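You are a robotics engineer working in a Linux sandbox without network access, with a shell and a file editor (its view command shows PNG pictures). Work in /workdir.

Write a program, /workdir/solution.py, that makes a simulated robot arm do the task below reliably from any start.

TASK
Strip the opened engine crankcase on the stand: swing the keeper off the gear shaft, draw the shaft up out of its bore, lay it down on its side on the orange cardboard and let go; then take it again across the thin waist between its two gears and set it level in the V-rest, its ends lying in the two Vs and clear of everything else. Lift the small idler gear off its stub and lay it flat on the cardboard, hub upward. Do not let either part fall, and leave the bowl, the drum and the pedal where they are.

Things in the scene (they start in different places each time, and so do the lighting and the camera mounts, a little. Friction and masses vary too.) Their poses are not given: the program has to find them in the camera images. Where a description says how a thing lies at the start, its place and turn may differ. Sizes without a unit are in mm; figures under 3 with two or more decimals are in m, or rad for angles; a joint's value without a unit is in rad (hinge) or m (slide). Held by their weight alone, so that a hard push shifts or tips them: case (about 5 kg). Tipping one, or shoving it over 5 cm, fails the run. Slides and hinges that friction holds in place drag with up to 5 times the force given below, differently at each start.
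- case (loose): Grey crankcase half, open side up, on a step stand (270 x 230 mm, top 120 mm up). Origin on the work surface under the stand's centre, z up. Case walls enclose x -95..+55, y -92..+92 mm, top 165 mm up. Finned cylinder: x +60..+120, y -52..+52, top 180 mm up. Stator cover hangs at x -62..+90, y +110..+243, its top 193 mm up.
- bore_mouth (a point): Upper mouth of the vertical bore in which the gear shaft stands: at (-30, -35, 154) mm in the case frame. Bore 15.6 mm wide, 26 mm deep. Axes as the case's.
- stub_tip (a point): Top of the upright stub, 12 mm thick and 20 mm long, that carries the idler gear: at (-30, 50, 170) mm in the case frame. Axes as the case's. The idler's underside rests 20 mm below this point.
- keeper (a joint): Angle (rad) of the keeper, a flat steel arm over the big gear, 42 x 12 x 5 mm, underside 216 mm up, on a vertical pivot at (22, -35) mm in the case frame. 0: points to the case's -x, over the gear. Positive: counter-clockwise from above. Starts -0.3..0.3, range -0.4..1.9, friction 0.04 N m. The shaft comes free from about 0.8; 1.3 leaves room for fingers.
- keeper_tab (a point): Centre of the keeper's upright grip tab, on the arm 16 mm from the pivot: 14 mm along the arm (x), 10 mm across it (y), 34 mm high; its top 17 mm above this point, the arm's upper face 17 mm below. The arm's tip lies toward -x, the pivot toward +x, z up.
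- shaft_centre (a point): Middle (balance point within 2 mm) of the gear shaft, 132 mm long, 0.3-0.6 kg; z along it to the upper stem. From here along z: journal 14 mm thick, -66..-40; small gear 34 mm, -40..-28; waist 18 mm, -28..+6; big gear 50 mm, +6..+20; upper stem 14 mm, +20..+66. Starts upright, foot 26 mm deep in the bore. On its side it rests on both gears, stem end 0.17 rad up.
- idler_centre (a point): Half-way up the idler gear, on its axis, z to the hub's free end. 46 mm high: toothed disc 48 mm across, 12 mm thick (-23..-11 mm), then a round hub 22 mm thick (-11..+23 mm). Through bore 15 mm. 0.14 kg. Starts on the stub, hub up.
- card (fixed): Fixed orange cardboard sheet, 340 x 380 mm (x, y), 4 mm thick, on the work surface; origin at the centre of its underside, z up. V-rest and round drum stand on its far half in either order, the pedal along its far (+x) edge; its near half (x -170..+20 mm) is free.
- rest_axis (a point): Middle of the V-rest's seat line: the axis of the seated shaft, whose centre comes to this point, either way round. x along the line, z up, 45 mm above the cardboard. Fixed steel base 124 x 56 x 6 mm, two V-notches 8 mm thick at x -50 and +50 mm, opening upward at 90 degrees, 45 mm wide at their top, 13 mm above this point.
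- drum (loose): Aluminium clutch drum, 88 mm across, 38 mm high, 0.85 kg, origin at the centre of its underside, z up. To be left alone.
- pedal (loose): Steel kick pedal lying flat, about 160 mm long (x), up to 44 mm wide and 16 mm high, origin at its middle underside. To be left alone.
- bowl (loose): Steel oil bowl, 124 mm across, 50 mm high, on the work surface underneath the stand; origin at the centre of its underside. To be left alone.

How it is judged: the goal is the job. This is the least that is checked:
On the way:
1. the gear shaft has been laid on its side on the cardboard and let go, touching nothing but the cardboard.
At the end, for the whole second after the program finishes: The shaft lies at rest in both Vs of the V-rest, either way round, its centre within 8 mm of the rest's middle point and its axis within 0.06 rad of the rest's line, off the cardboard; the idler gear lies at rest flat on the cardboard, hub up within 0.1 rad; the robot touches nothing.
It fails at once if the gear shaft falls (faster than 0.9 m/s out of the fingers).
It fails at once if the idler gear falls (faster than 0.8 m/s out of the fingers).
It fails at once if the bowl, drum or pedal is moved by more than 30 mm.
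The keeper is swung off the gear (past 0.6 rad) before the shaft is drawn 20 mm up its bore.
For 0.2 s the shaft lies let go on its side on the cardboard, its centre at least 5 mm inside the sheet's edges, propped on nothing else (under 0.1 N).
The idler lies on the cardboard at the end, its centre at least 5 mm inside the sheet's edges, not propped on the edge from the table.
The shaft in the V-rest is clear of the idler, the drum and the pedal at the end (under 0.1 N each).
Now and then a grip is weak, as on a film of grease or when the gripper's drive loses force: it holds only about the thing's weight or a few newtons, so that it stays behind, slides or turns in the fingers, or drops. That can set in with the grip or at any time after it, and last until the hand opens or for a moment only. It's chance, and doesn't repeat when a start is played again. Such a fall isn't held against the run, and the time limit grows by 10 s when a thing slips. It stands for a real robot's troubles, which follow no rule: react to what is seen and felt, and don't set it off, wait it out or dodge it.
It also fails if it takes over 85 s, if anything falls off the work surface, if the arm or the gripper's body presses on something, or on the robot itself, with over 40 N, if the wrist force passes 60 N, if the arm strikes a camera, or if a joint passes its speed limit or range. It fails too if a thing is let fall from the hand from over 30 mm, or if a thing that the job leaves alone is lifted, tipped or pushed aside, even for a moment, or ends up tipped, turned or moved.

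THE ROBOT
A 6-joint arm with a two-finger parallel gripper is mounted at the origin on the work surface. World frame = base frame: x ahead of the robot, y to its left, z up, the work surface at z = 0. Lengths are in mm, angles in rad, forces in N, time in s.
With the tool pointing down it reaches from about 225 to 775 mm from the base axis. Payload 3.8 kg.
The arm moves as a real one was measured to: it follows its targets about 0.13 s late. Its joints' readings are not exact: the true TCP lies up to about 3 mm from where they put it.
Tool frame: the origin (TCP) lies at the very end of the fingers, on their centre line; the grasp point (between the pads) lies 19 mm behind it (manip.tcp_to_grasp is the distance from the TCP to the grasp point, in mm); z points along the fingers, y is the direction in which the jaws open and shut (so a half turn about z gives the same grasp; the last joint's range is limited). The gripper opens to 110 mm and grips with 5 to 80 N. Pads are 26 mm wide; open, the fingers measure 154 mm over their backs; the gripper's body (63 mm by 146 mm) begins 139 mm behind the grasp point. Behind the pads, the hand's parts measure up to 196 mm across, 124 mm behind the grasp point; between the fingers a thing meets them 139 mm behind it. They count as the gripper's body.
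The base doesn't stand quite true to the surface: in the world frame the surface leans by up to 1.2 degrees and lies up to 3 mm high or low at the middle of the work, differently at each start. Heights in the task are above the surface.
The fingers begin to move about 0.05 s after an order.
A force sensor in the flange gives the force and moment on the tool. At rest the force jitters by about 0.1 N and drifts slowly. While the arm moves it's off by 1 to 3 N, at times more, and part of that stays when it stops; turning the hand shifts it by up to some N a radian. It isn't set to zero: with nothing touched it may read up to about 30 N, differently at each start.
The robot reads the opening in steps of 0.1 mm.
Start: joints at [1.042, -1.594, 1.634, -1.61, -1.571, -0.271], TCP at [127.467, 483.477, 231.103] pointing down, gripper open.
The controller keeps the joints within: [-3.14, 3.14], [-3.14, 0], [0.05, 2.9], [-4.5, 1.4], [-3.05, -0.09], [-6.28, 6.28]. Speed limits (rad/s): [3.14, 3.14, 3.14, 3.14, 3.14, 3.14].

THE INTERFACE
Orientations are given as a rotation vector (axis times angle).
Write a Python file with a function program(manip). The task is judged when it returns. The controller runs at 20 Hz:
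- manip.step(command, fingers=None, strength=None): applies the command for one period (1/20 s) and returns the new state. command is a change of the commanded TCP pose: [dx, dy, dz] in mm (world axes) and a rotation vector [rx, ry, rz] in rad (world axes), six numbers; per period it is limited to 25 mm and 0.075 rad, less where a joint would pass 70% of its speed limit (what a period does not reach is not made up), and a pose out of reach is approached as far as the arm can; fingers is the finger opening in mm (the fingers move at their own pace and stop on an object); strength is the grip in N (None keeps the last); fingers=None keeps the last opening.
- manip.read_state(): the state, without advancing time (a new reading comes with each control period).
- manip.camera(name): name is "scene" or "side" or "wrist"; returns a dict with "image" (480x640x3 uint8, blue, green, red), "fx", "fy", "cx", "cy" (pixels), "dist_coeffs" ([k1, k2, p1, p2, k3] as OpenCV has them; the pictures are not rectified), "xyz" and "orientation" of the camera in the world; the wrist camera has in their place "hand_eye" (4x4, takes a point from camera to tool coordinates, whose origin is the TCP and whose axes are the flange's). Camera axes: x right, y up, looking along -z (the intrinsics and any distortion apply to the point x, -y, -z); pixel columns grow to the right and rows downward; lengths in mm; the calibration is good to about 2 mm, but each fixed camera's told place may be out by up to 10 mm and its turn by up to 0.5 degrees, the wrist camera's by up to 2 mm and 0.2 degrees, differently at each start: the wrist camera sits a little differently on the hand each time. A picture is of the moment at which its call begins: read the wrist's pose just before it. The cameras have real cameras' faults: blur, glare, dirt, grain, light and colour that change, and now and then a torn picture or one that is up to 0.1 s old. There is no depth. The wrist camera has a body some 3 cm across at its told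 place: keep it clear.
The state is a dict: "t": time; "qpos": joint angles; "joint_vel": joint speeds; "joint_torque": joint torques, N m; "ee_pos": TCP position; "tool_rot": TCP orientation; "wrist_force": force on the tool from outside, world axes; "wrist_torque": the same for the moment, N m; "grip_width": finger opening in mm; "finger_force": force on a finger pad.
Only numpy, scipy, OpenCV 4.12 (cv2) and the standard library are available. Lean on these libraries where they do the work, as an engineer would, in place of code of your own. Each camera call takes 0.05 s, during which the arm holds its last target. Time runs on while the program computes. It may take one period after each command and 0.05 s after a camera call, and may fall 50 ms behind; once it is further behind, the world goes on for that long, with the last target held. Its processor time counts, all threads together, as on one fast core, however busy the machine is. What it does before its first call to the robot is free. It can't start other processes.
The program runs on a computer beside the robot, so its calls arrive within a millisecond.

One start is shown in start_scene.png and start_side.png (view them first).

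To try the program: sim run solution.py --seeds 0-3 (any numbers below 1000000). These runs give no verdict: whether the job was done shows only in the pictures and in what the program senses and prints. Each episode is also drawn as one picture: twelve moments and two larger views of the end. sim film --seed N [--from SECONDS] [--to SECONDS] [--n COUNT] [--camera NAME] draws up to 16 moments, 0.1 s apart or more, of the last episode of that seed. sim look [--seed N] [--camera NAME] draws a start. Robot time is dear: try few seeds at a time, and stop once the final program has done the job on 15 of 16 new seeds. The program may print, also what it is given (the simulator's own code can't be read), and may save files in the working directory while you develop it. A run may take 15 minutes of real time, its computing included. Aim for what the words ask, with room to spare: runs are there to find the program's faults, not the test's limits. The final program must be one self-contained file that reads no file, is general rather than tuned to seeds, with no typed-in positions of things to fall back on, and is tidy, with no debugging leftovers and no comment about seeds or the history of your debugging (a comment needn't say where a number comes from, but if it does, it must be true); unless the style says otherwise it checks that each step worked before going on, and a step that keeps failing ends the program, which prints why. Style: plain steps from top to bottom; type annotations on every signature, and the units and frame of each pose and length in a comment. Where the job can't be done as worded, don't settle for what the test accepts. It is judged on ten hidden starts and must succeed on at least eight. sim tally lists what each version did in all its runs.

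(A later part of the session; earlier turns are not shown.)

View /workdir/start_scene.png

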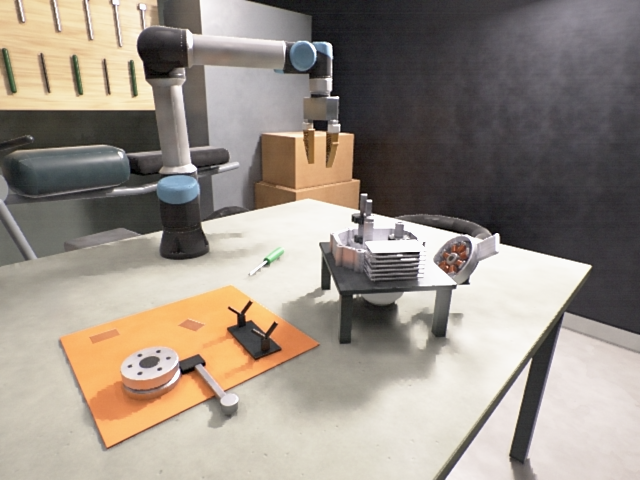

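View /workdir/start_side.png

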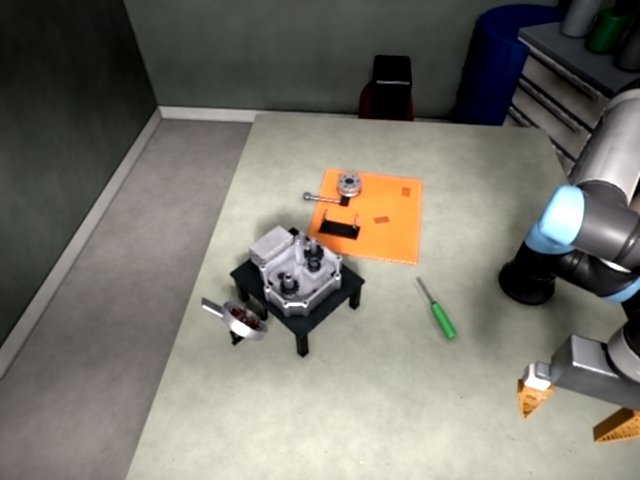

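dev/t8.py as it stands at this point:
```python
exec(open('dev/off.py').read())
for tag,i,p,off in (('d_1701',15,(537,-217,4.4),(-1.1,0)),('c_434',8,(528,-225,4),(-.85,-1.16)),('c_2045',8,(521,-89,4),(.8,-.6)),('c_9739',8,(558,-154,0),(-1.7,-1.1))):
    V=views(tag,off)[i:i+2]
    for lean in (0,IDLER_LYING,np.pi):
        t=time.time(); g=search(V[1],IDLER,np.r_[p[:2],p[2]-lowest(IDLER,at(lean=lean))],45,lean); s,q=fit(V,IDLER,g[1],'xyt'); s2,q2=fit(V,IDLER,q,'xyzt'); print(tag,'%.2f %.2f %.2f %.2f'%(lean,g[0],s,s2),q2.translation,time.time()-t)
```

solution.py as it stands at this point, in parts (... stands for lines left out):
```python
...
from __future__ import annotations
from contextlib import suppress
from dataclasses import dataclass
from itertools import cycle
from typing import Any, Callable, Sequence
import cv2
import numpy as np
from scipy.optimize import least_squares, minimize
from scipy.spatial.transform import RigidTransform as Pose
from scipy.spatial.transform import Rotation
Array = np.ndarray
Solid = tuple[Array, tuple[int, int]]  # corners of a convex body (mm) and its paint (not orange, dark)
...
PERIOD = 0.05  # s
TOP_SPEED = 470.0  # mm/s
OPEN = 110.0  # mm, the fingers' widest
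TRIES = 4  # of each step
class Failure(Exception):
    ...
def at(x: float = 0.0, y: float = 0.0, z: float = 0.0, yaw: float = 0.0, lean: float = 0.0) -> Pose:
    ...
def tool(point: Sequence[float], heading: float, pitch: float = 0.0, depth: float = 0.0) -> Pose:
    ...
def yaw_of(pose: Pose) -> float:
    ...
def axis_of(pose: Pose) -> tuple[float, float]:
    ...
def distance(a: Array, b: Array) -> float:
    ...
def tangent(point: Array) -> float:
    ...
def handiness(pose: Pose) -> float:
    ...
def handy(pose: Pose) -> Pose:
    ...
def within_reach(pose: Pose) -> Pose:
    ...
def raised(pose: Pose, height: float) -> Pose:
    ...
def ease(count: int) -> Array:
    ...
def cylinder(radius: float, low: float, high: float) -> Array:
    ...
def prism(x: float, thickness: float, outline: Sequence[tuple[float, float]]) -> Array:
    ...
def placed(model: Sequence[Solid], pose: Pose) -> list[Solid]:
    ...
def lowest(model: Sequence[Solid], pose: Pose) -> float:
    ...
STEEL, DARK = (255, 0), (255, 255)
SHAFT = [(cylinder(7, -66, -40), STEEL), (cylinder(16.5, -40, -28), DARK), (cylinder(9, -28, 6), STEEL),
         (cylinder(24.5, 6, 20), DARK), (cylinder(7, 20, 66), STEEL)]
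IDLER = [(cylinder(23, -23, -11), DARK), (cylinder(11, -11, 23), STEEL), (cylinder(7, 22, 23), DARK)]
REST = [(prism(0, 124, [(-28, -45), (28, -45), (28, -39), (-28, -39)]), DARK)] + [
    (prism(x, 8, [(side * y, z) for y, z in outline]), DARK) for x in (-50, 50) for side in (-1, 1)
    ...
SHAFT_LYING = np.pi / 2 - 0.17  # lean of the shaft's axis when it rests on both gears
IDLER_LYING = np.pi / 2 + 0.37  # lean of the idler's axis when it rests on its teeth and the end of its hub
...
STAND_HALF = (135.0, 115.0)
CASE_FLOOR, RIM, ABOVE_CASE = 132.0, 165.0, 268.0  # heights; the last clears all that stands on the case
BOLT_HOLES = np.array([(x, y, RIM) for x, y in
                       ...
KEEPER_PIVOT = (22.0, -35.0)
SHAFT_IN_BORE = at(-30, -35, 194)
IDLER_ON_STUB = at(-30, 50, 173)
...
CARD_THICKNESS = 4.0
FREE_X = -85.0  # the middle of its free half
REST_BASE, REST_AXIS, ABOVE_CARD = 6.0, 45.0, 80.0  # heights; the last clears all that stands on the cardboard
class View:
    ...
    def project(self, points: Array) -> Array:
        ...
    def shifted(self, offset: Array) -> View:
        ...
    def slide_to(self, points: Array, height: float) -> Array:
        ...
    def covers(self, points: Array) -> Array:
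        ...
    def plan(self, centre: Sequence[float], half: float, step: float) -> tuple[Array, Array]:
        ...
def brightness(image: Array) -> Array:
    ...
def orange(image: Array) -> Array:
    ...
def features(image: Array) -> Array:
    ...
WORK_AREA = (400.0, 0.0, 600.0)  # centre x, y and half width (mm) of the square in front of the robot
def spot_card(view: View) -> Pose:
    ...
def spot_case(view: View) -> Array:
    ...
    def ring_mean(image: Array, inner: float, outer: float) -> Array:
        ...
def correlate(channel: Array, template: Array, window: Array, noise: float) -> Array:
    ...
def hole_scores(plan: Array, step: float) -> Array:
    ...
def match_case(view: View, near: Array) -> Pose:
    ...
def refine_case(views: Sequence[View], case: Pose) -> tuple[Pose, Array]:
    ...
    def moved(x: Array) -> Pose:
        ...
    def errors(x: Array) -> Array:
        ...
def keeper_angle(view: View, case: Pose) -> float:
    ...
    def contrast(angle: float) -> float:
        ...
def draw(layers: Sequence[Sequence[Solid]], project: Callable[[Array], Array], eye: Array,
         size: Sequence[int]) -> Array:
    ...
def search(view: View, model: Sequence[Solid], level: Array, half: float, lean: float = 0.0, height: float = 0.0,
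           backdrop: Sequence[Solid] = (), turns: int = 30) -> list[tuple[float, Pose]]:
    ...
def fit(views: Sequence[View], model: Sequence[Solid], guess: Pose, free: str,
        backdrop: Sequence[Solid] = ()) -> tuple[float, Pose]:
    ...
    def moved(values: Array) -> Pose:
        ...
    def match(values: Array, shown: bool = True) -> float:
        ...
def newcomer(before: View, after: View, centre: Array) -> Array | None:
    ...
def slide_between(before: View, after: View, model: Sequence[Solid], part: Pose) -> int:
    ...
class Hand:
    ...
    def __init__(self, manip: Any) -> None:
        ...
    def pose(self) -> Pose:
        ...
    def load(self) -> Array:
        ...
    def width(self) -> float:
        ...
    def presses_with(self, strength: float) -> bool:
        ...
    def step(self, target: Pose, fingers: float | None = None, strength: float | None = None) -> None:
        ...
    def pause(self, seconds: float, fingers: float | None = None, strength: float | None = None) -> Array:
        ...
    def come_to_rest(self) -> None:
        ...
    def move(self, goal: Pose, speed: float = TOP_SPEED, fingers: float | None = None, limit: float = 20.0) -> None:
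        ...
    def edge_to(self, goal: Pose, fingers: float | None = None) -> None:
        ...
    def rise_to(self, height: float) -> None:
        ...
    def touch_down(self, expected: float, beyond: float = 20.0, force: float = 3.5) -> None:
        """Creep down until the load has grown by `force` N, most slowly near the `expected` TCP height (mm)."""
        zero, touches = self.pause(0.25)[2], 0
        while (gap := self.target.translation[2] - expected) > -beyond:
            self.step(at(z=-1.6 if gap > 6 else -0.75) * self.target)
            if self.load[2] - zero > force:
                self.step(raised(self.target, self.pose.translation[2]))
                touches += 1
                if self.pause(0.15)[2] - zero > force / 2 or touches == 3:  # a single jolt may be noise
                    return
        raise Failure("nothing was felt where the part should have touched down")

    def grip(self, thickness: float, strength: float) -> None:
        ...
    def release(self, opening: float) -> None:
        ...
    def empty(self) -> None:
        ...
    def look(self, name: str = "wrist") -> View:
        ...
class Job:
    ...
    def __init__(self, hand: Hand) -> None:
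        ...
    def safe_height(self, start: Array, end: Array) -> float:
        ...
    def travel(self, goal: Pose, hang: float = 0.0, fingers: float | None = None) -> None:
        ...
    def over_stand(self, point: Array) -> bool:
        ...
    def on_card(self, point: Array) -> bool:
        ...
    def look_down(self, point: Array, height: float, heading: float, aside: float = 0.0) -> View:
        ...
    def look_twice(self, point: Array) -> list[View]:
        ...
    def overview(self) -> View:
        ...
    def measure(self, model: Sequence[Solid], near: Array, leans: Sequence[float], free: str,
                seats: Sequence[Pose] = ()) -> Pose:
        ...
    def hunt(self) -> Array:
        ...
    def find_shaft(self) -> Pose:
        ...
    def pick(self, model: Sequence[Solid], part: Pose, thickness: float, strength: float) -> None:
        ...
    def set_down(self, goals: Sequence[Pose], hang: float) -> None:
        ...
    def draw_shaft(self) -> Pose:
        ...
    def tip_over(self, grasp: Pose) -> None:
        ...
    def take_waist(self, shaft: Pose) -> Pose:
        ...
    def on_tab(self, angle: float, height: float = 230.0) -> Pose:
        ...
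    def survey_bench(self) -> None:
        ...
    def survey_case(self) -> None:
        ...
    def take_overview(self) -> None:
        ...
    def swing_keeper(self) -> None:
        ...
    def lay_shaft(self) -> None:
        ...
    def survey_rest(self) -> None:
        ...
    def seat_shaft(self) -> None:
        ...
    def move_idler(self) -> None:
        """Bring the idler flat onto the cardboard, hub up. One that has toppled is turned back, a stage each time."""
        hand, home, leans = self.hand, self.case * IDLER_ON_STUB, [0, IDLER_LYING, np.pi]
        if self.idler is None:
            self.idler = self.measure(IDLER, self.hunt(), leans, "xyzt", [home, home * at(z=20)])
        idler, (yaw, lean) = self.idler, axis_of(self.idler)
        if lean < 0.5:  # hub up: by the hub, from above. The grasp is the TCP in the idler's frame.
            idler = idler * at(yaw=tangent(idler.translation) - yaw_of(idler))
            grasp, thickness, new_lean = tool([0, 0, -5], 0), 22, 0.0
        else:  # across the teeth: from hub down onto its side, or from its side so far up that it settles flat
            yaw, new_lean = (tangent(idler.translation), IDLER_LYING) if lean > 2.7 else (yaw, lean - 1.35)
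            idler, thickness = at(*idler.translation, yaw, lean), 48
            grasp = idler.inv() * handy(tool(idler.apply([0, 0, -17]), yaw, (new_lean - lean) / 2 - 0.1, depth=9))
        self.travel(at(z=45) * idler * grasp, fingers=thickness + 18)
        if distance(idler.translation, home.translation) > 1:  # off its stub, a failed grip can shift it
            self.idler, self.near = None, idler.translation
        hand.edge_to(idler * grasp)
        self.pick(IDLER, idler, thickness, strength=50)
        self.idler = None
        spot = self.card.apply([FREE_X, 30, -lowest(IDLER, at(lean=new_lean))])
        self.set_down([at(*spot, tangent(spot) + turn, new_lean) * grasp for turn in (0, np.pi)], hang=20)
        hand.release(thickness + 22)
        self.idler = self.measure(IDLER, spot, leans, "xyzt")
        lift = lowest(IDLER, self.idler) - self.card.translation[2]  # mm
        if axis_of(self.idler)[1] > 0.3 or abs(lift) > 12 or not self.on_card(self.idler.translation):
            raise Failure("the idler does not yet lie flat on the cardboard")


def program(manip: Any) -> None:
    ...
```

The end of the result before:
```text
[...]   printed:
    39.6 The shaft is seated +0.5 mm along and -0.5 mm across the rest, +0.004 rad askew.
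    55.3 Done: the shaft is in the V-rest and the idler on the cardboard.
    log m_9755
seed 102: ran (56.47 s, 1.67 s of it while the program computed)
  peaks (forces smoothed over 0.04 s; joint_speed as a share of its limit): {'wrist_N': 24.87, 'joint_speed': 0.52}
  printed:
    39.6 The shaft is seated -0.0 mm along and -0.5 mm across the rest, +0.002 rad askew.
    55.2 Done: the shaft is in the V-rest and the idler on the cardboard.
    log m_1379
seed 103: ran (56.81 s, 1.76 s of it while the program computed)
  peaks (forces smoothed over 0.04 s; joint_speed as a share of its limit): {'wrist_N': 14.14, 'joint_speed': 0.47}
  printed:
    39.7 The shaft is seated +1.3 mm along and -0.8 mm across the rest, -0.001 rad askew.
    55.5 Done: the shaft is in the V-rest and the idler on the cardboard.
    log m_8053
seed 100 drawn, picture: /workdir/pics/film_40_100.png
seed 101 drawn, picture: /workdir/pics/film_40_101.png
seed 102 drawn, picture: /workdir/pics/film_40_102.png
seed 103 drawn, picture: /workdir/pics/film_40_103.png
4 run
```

```bash
cd /workdir; cat > dev/peaks.py <<'E'
import pickle,glob,sys,numpy as np
for f in sorted(glob.glob(f'dev/d/{sys.argv[1]}_*.pk')):
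    S=[s for s,*_ in pickle.load(open(f,'rb'))['steps']]; F=np.array([s['wrist_force'] for s in S]); t=np.array([s['t'] for s in S])
    from scipy.ndimage import median_filter
    D=F-median_filter(F,(61,1),mode='nearest'); n=np.linalg.norm(D,axis=1); out=[]
    for k in range(4):
        i=n.argmax(); out.append('%.1fs %s w%.0f'%(t[i],D[i].round(),S[i]['grip_width'])); n[max(0,i-20):i+20]=0
    print(f[6:],' | '.join(out))
E
python3 dev/peaks.py m; cat > dev/ends.py <<'E'
import sys,glob,cv2,numpy as np,os
I=[]
for s in sys.argv[1:]:
    f=max(glob.glob(f'pics/film_*_{s}.png'),key=os.path.getmtime); m=cv2.imread(f)
    a=np.hstack([cv2.resize(m[450:675,900:1200],(400,300),interpolation=cv2.INTER_CUBIC),cv2.resize(m[675:,:600],(400,300),interpolation=cv2.INTER_AREA)]); cv2.putText(a,s,(5,290),0,.9,(0,255,0),2); I.append(a)
cv2.imwrite('m.png',np.vstack([np.hstack(I[k:k+2]) for k in range(0,len(I),2)]))
E
python3 dev/ends.py 100 101 102 103; sed -n 412p solution.py
```

View /workdir/m.png

```text
m_1379.pk 51.6s [-5.  3. 30.] w18 | 20.3s [-2.  1. 12.] w10 | 37.6s [-0.  5.  7.] w14 | 22.8s [ 0. -2.  7.] w12
m_2018.pk 51.8s [-3.  2. 19.] w18 | 20.3s [-1.  1.  9.] w10 | 32.5s [-8. -3. -1.] w15 | 37.9s [-0.  4.  3.] w14
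m_8053.pk 51.9s [-4.  2. 18.] w18 | 20.7s [-1.  1. 12.] w10 | 37.6s [-3.  6.  7.] w14 | 32.6s [-6. -2. -1.] w15
m_9755.pk 51.5s [-3.  3. 21.] w18 | 37.6s [-2.  9.  9.] w14 | 20.5s [-1.  1. 10.] w10 | 32.6s [-7. -1.  0.] w15
    """Pixels by which a gripped part, at `part` in the first wrist picture, has shifted along the gap of the fingers."""
```

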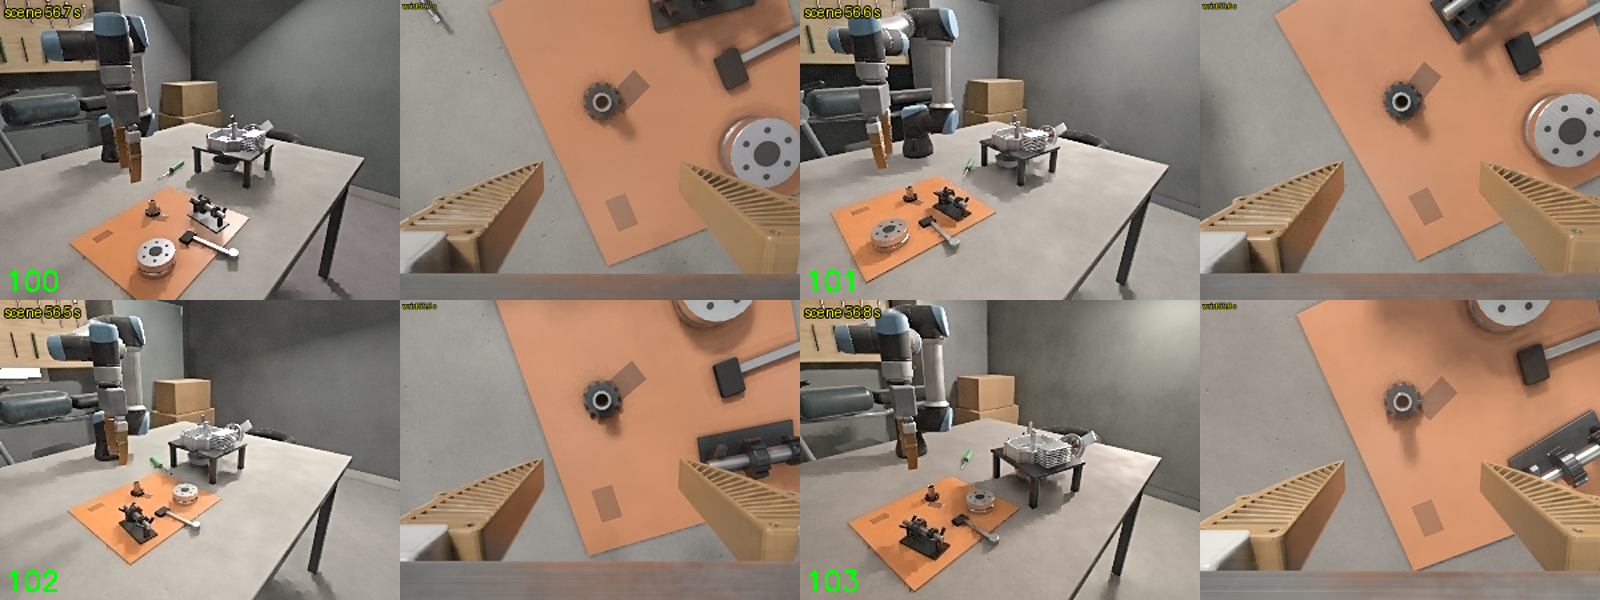

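```bash
cd /workdir; python3 - <<'E'
exec(open('dev/ed.py').read())
s=open('solution.py').read()
s=sub(s,"self.step(at(z=-1.6 if gap > 6 else -0.75) * self.target)","self.step(at(z=-(25 if gap > 10 else 12) * PERIOD) * self.target)  # mm/s")
s=sub(s,"self.pick(IDLER, idler, thickness, strength=50)","self.pick(IDLER, idler, thickness, strength=30)")
s=sub(s,"has shifted along the gap of the fingers.","has shifted between the fingers.")
open('solution.py','w').write(s)
E
md5sum solution.py; sim run solution.py --seeds 200-207 | grep -v drawn; python3 dev/ends.py 200 201 202 203 204 205 206 207
```

View /workdir/m.png

```text
9c8a6c491ec6464ee5fc4f6e871594d5  solution.py
seed 200: ran (59.04 s, 1.54 s of it while the program computed)
  peaks (forces smoothed over 0.04 s; joint_speed as a share of its limit): {'wrist_N': 9.92, 'joint_speed': 0.53}
  printed:
    The shaft is seated -0.3 mm along and -0.6 mm across the rest, -0.000 rad askew.
    Done: the shaft is in the V-rest and the idler on the cardboard.
seed 201: ran (58.05 s, 1.55 s of it while the program computed)
  peaks (forces smoothed over 0.04 s; joint_speed as a share of its limit): {'wrist_N': 13.6, 'joint_speed': 0.46}
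  printed:
    The shaft is seated +0.7 mm along and -0.0 mm across the rest, +0.005 rad askew.
    Done: the shaft is in the V-rest and the idler on the cardboard.
seed 202: ran (58.19 s, 1.89 s of it while the program computed)
  peaks (forces smoothed over 0.04 s; joint_speed as a share of its limit): {'wrist_N': 10.82, 'joint_speed': 0.49}
  printed:
    The shaft is seated -0.2 mm along and -0.3 mm across the rest, -0.002 rad askew.
    Done: the shaft is in the V-rest and the idler on the cardboard.
seed 203: ran (57.6 s, 1.6 s of it while the program computed)
  peaks (forces smoothed over 0.04 s; joint_speed as a share of its limit): {'wrist_N': 13.5, 'joint_speed': 0.55}
  printed:
    The shaft is seated -0.5 mm along and -0.6 mm across the rest, +0.005 rad askew.
    Done: the shaft is in the V-rest and the idler on the cardboard.
seed 204: ran (58.33 s, 1.62 s of it while the program computed)
  peaks (forces smoothed over 0.04 s; joint_speed as a share of its limit): {'wrist_N': 11.69, 'joint_speed': 0.47}
  printed:
    The shaft is seated -0.0 mm along and -0.2 mm across the rest, +0.004 rad askew.
    Done: the shaft is in the V-rest and the idler on the cardboard.
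seed 205: ran (58.03 s, 1.63 s of it while the program computed)
  peaks (forces smoothed over 0.04 s; joint_speed as a share of its limit): {'wrist_N': 11.09, 'joint_speed': 0.56}
  printed:
    The shaft is seated +0.6 mm along and -0.3 mm across the rest, +0.002 rad askew.
    Done: the shaft is in the V-rest and the idler on the cardboard.
seed 206: ran (57.41 s, 1.61 s of it while the program computed)
  peaks (forces smoothed over 0.04 s; joint_speed as a share of its limit): {'wrist_N': 8.3, 'joint_speed': 0.46}
  printed:
    The shaft is seated -0.1 mm along and -0.3 mm across the rest, -0.001 rad askew.
    Done: the shaft is in the V-rest and the idler on the cardboard.
seed 207: ran (56.73 s, 1.73 s of it while the program computed)
  peaks (forces smoothed over 0.04 s; joint_speed as a share of its limit): {'wrist_N': 13.28, 'joint_speed': 0.47}
  printed:
    The shaft is seated +1.1 mm along and -0.1 mm across the rest, +0.003 rad askew.
    Done: the shaft is in the V-rest and the idler on the cardboard.
8 run
```

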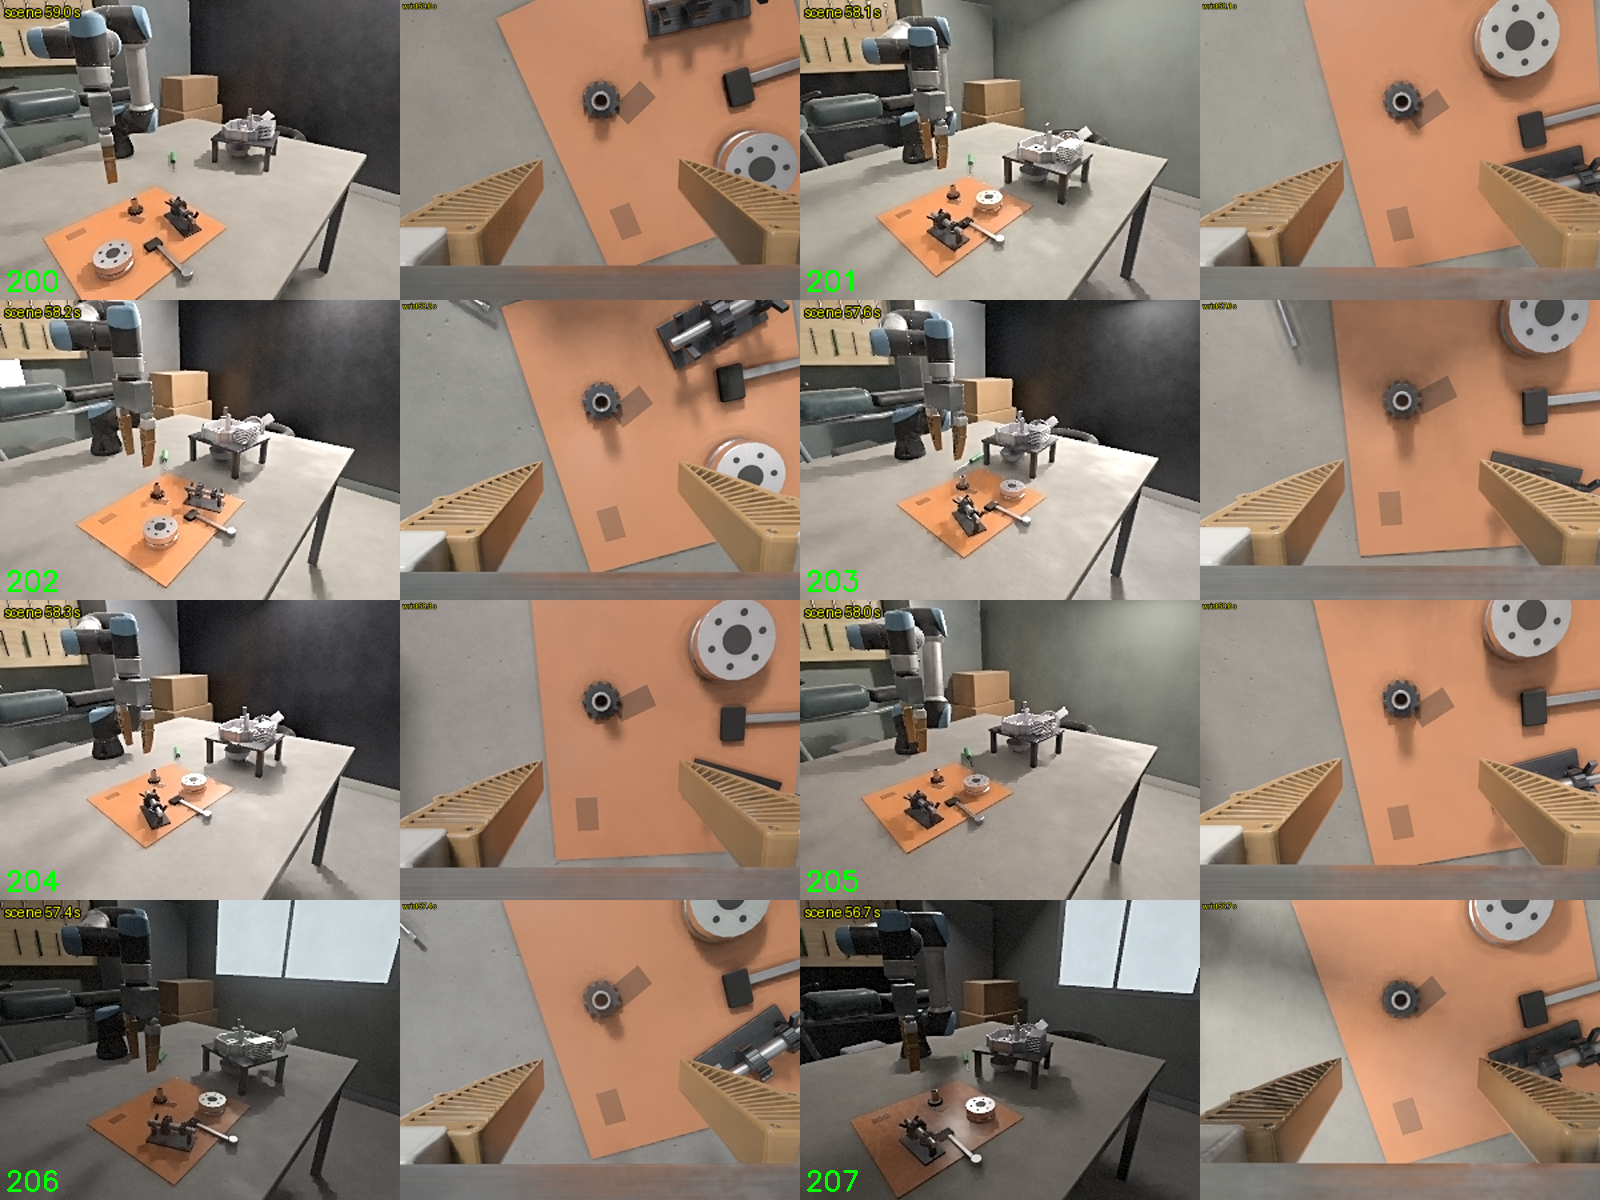

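```bash
cd /workdir; sim run solution.py --seeds 208-215 | grep -v drawn; python3 dev/ends.py 208 209 210 211 212 213 214 215
```

View /workdir/m.png

```text
seed 208: ran (63.44 s, 1.99 s of it while the program computed)
  peaks (forces smoothed over 0.04 s; joint_speed as a share of its limit): {'wrist_N': 9.59, 'joint_speed': 0.52}
  printed:
    laying the shaft on the cardboard: the grip is weak or the part slid in it
    The shaft is seated +0.6 mm along and -0.3 mm across the rest, -0.004 rad askew.
    Done: the shaft is in the V-rest and the idler on the cardboard.
seed 209: ran (58.0 s, 1.9 s of it while the program computed)
  peaks (forces smoothed over 0.04 s; joint_speed as a share of its limit): {'wrist_N': 9.58, 'joint_speed': 0.53}
  printed:
    The shaft is seated +0.1 mm along and +0.1 mm across the rest, -0.002 rad askew.
    Done: the shaft is in the V-rest and the idler on the cardboard.
seed 210: ran (59.79 s, 1.54 s of it while the program computed)
  peaks (forces smoothed over 0.04 s; joint_speed as a share of its limit): {'wrist_N': 9.12, 'joint_speed': 0.56}
  printed:
    The shaft is seated +0.4 mm along and -0.7 mm across the rest, -0.007 rad askew.
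    Done: the shaft is in the V-rest and the idler on the cardboard.
seed 211: ran (58.22 s, 1.62 s of it while the program computed)
  peaks (forces smoothed over 0.04 s; joint_speed as a share of its limit): {'wrist_N': 11.46, 'joint_speed': 0.45}
  printed:
    The shaft is seated +0.1 mm along and -0.3 mm across the rest, -0.002 rad askew.
    Done: the shaft is in the V-rest and the idler on the cardboard.
seed 212: ran (57.47 s, 1.57 s of it while the program computed)
  peaks (forces smoothed over 0.04 s; joint_speed as a share of its limit): {'wrist_N': 6.22, 'joint_speed': 0.51}
  printed:
    The shaft is seated +1.9 mm along and -0.4 mm across the rest, -0.001 rad askew.
    Done: the shaft is in the V-rest and the idler on the cardboard.
seed 213: ran (59.63 s, 1.63 s of it while the program computed)
  peaks (forces smoothed over 0.04 s; joint_speed as a share of its limit): {'wrist_N': 8.6, 'joint_speed': 0.49}
  printed:
    The shaft is seated +2.0 mm along and -0.2 mm across the rest, -0.002 rad askew.
    Done: the shaft is in the V-rest and the idler on the cardboard.
seed 214: ran (57.88 s, 1.68 s of it while the program computed)
  peaks (forces smoothed over 0.04 s; joint_speed as a share of its limit): {'wrist_N': 9.49, 'joint_speed': 0.49}
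  printed:
    The shaft is seated +0.0 mm along and -0.0 mm across the rest, -0.001 rad askew.
    Done: the shaft is in the V-rest and the idler on the cardboard.
seed 215: ran (58.38 s, 1.58 s of it while the program computed)
  peaks (forces smoothed over 0.04 s; joint_speed as a share of its limit): {'wrist_N': 7.84, 'joint_speed': 0.51}
  printed:
    The shaft is seated -0.1 mm along and -0.5 mm across the rest, -0.001 rad askew.
    Done: the shaft is in the V-rest and the idler on the cardboard.
8 run
```

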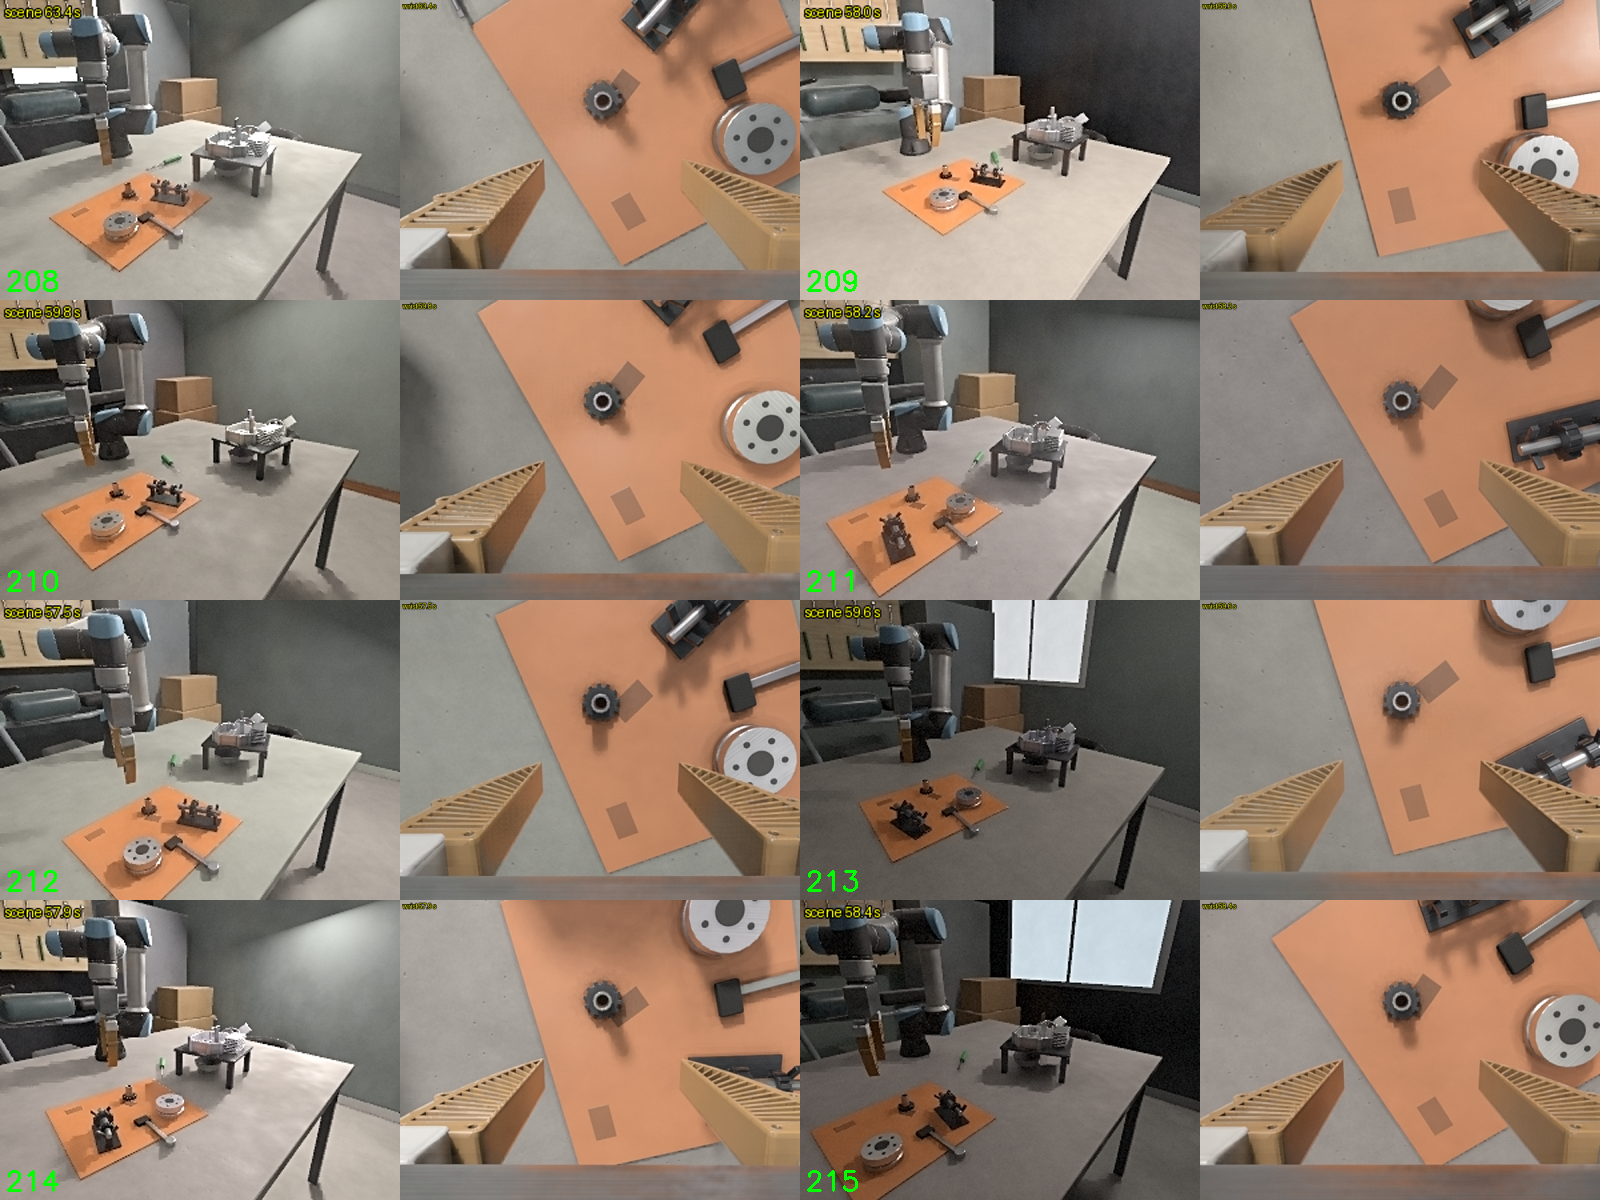

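```bash
cd /workdir; md5sum solution.py; python3 - <<'E'
import ast,re
src=open('solution.py').read(); t=ast.parse(src)
print('unannotated',[f.name for f in ast.walk(t) if isinstance(f,ast.FunctionDef) and (f.returns is None or any(a.annotation is None and a.arg!='self' for a in f.args.args))])
names=[n.name for n in ast.walk(t) if isinstance(n,(ast.FunctionDef,ast.ClassDef))]+re.findall(r'^([A-Z_]+) =',src,re.M)
print('unused',[n for n in names if len(re.findall(r'\b'+n+r'\b',src))<2], 'leftovers',re.findall(r'(?i)dbg|seed|open\(',src), max(map(len,src.splitlines())))
exec(open('dev/off.py').read())
V=views('m_2018'); print([round(v.t) for v in V])
class H: part_at=np.zeros(3)
j=Job(H()); j.card=spot_card(V[0]); j.case=refine_case(V[1:3],match_case(V[1],np.r_[spot_case(V[0])[:2],165]))[0]
ov=[v for v in V[1:] if v.origin[2]>620]; j.tidy_bench=ov[0]; j.overview=lambda:ov[1]; print('hunt',j.hunt())
j.look_twice=lambda p:V[8:10]; j.rest=fit(V[8:10],REST,search(V[9],REST,np.r_[V[9].origin[:2],10],60,height=39)[0][1],'xyzt')[1]; j.backdrop=placed(REST,j.rest); print('rest',j.rest.translation)
j.look_twice=lambda p:V[6:8]; j.shaft=None; j.near=np.r_[V[7].origin[:2],25]; s=j.find_shaft(); print(s.translation,axis_of(s))
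j.look_twice=lambda p:V[1:3]; home=j.case*IDLER_ON_STUB; i=j.measure(IDLER,home.translation,[0,IDLER_LYING,np.pi],'xyzt',[home,home*at(z=20)]); print(i.translation-home.translation)
j.shaft=None; j.near=(j.case*SHAFT_IN_BORE).translation; print(axis_of(j.find_shaft()))
E
sim tally | tail -8
```

```text
9c8a6c491ec6464ee5fc4f6e871594d5  solution.py
unannotated []
unused [] leftovers [] 120
[0, 3, 6, 7, 15, 16, 25, 26, 28, 29, 30, 33, 34, 40, 42, 47, 47, 54, 55]
hunt [ 703.038 -137.918   24.   ]
rest [701.778 -99.32   43.989]
[ 553.819 -231.886   25.718] (-1.4772949902608195, 1.4020160139711406)
version 15, dev/r.py: 2 runs, on seeds 17-18; peak wrist force 10 N, highest fall 6 mm, largest shift of a thing to be left alone 2 mm
version 16, dev/r.py: 2 runs, on seeds 19-20; peak wrist force 58 N, highest fall 244 mm, largest shift of a thing to be left alone 0 mm
version 17, dev/r21.py: 1 runs, on seeds 21; peak wrist force 14 N, highest fall 0 mm, largest shift of a thing to be left alone 0 mm
version 18, dev/r22.py: 1 runs, on seeds 22; peak wrist force 18 N, highest fall 0 mm, largest shift of a thing to be left alone 0 mm
version 19, dev/r23.py: 1 runs, on seeds 23; peak wrist force 11 N, highest fall 7 mm, largest shift of a thing to be left alone 0 mm
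version 20, dev/r24.py: 1 runs, on seeds 24; peak wrist force 7 N, highest fall 27 mm, largest shift of a thing to be left alone 0 mm
version 21, dev/r.py: 4 runs, on seeds 100-103; peak wrist force 25 N, highest fall 0 mm, largest shift of a thing to be left alone 0 mm
version 22, solution.py as it stands: 16 runs, on seeds 200-215; peak wrist force 14 N, highest fall 1 mm, largest shift of a thing to be left alone 0 mm
Traceback (most recent call last):
  File "<stdin>", line 13, in <module>
  File "/workdir/solution.py", line 647, in measure
    raise Failure("the part is not to be seen in a pose in which it can be taken")
solution.Failure: the part is not to be seen in a pose in which it can be taken
```

```bash
cd /workdir; python3 - <<'E'
exec(open('dev/off.py').read())
out=[]
for tag in ('m_2018','m_1379','m_8053','m_9755'):
    V=views(tag); case,off=refine_case(V[1:3],match_case(V[1],np.r_[spot_case(V[0])[:2],165])); W=[v.shifted(off) for v in V[1:3]]
    home=case*IDLER_ON_STUB
    s,p=fit(W,IDLER,fit(W,IDLER,home,'xyt')[1],'xyzt'); b=case*SHAFT_IN_BORE; s2,q=fit(W,SHAFT,fit(W,SHAFT,b,'xyt')[1],'xyztl')
    print(tag,off,'idler %.2f'%s,p.translation-home.translation,[round(fit([w],IDLER,home,'xy')[0],2) for w in W],'shaft %.2f'%s2,axis_of(q)[1]); out.append(np.vstack([overlay(w,IDLER,p,4,380) for w in W]))
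cv2.imwrite('m.png',np.hstack(out))
E
sim tally | head -16
```

View /workdir/m.png

```text
m_2018 [-1.438 -1.016] idler 0.19 [ 0.216  0.236 -0.759] [0.21, 0.16] shaft 0.20 0.0016555178984273078
m_1379 [-1.437  0.883] idler 0.16 [ 0.385 -0.366  1.113] [0.17, 0.16] shaft 0.26 0.02508430535457295
m_8053 [-2.075 -0.868] idler 0.34 [ 0.051  0.082 -0.358] [0.39, 0.29] shaft 0.37 0.031931133322288766
m_9755 [-1.385 -0.952] idler 0.44 [ 0.152  0.416 -1.677] [0.47, 0.41] shaft 0.46 0.03233480110437437
versions 1-10: 21 runs
version 11, dev/r.py: 3 runs, on seeds 10-12; peak wrist force 23 N, highest fall 226 mm, largest shift of a thing to be left alone 0 mm
version 12, dev/r.py: 1 runs, on seeds 13; peak wrist force 20 N, highest fall 30 mm, largest shift of a thing to be left alone 0 mm
version 13, dev/r.py: 1 runs, on seeds 14; peak wrist force 12 N, highest fall 64 mm, largest shift of a thing to be left alone 0 mm
version 14, dev/r.py: 2 runs, on seeds 15-16; peak wrist force 20 N, highest fall 208 mm, largest shift of a thing to be left alone 0 mm
version 15, dev/r.py: 2 runs, on seeds 17-18; peak wrist force 10 N, highest fall 6 mm, largest shift of a thing to be left alone 2 mm
version 16, dev/r.py: 2 runs, on seeds 19-20; peak wrist force 58 N, highest fall 244 mm, largest shift of a thing to be left alone 0 mm
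version 17, dev/r21.py: 1 runs, on seeds 21; peak wrist force 14 N, highest fall 0 mm, largest shift of a thing to be left alone 0 mm
version 18, dev/r22.py: 1 runs, on seeds 22; peak wrist force 18 N, highest fall 0 mm, largest shift of a thing to be left alone 0 mm
version 19, dev/r23.py: 1 runs, on seeds 23; peak wrist force 11 N, highest fall 7 mm, largest shift of a thing to be left alone 0 mm
version 20, dev/r24.py: 1 runs, on seeds 24; peak wrist force 7 N, highest fall 27 mm, largest shift of a thing to be left alone 0 mm
version 21, dev/r.py: 4 runs, on seeds 100-103; peak wrist force 25 N, highest fall 0 mm, largest shift of a thing to be left alone 0 mm
version 22, solution.py as it stands: 16 runs, on seeds 200-215; peak wrist force 14 N, highest fall 1 mm, largest shift of a thing to be left alone 0 mm
```

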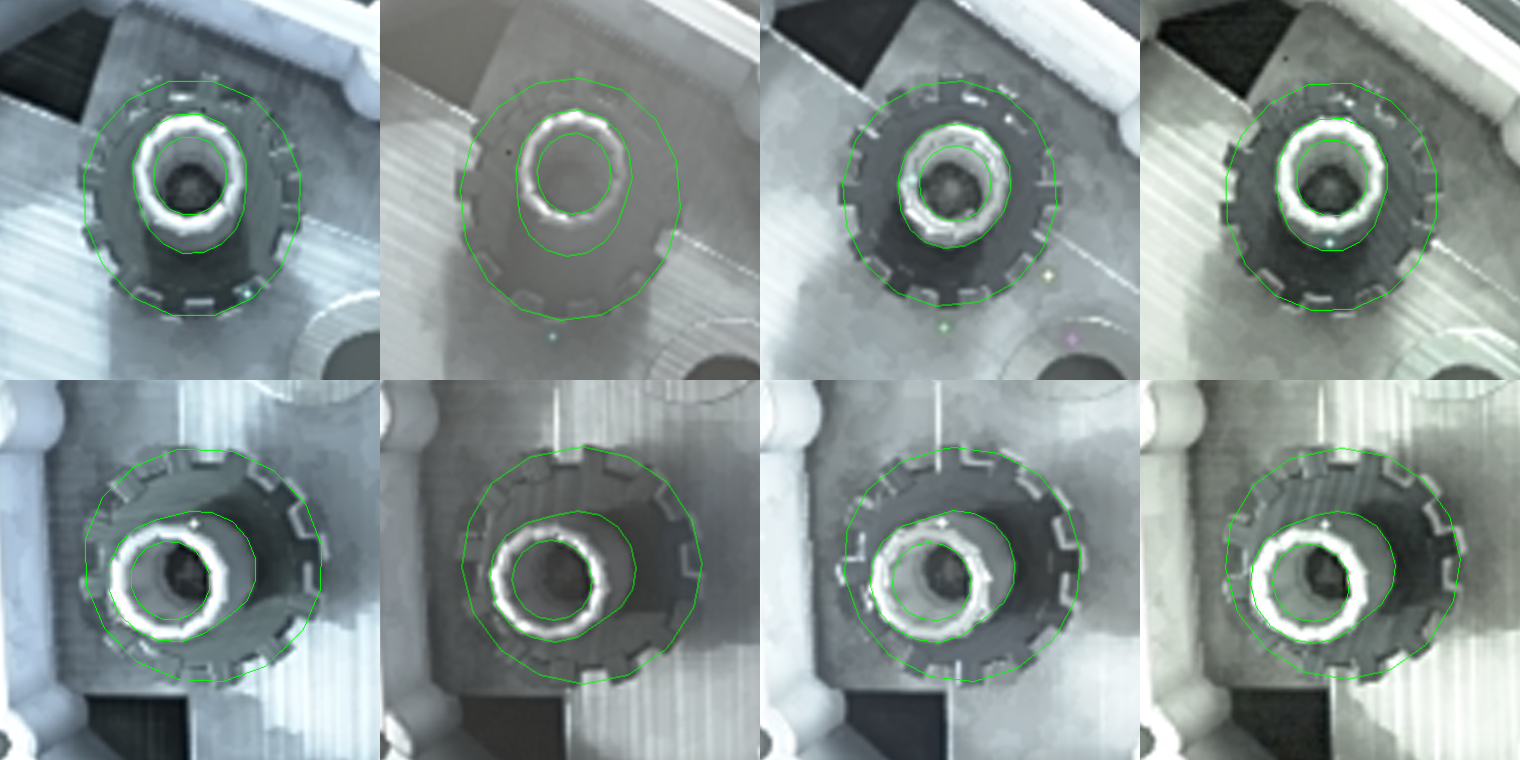

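```bash
cd /workdir; rm -rf dev m.png m2.png o?.png __pycache__; ls; md5sum solution.py
```

```text
pics
solution.py
start_scene.png
start_side.png
9c8a6c491ec6464ee5fc4f6e871594d5  solution.py
```

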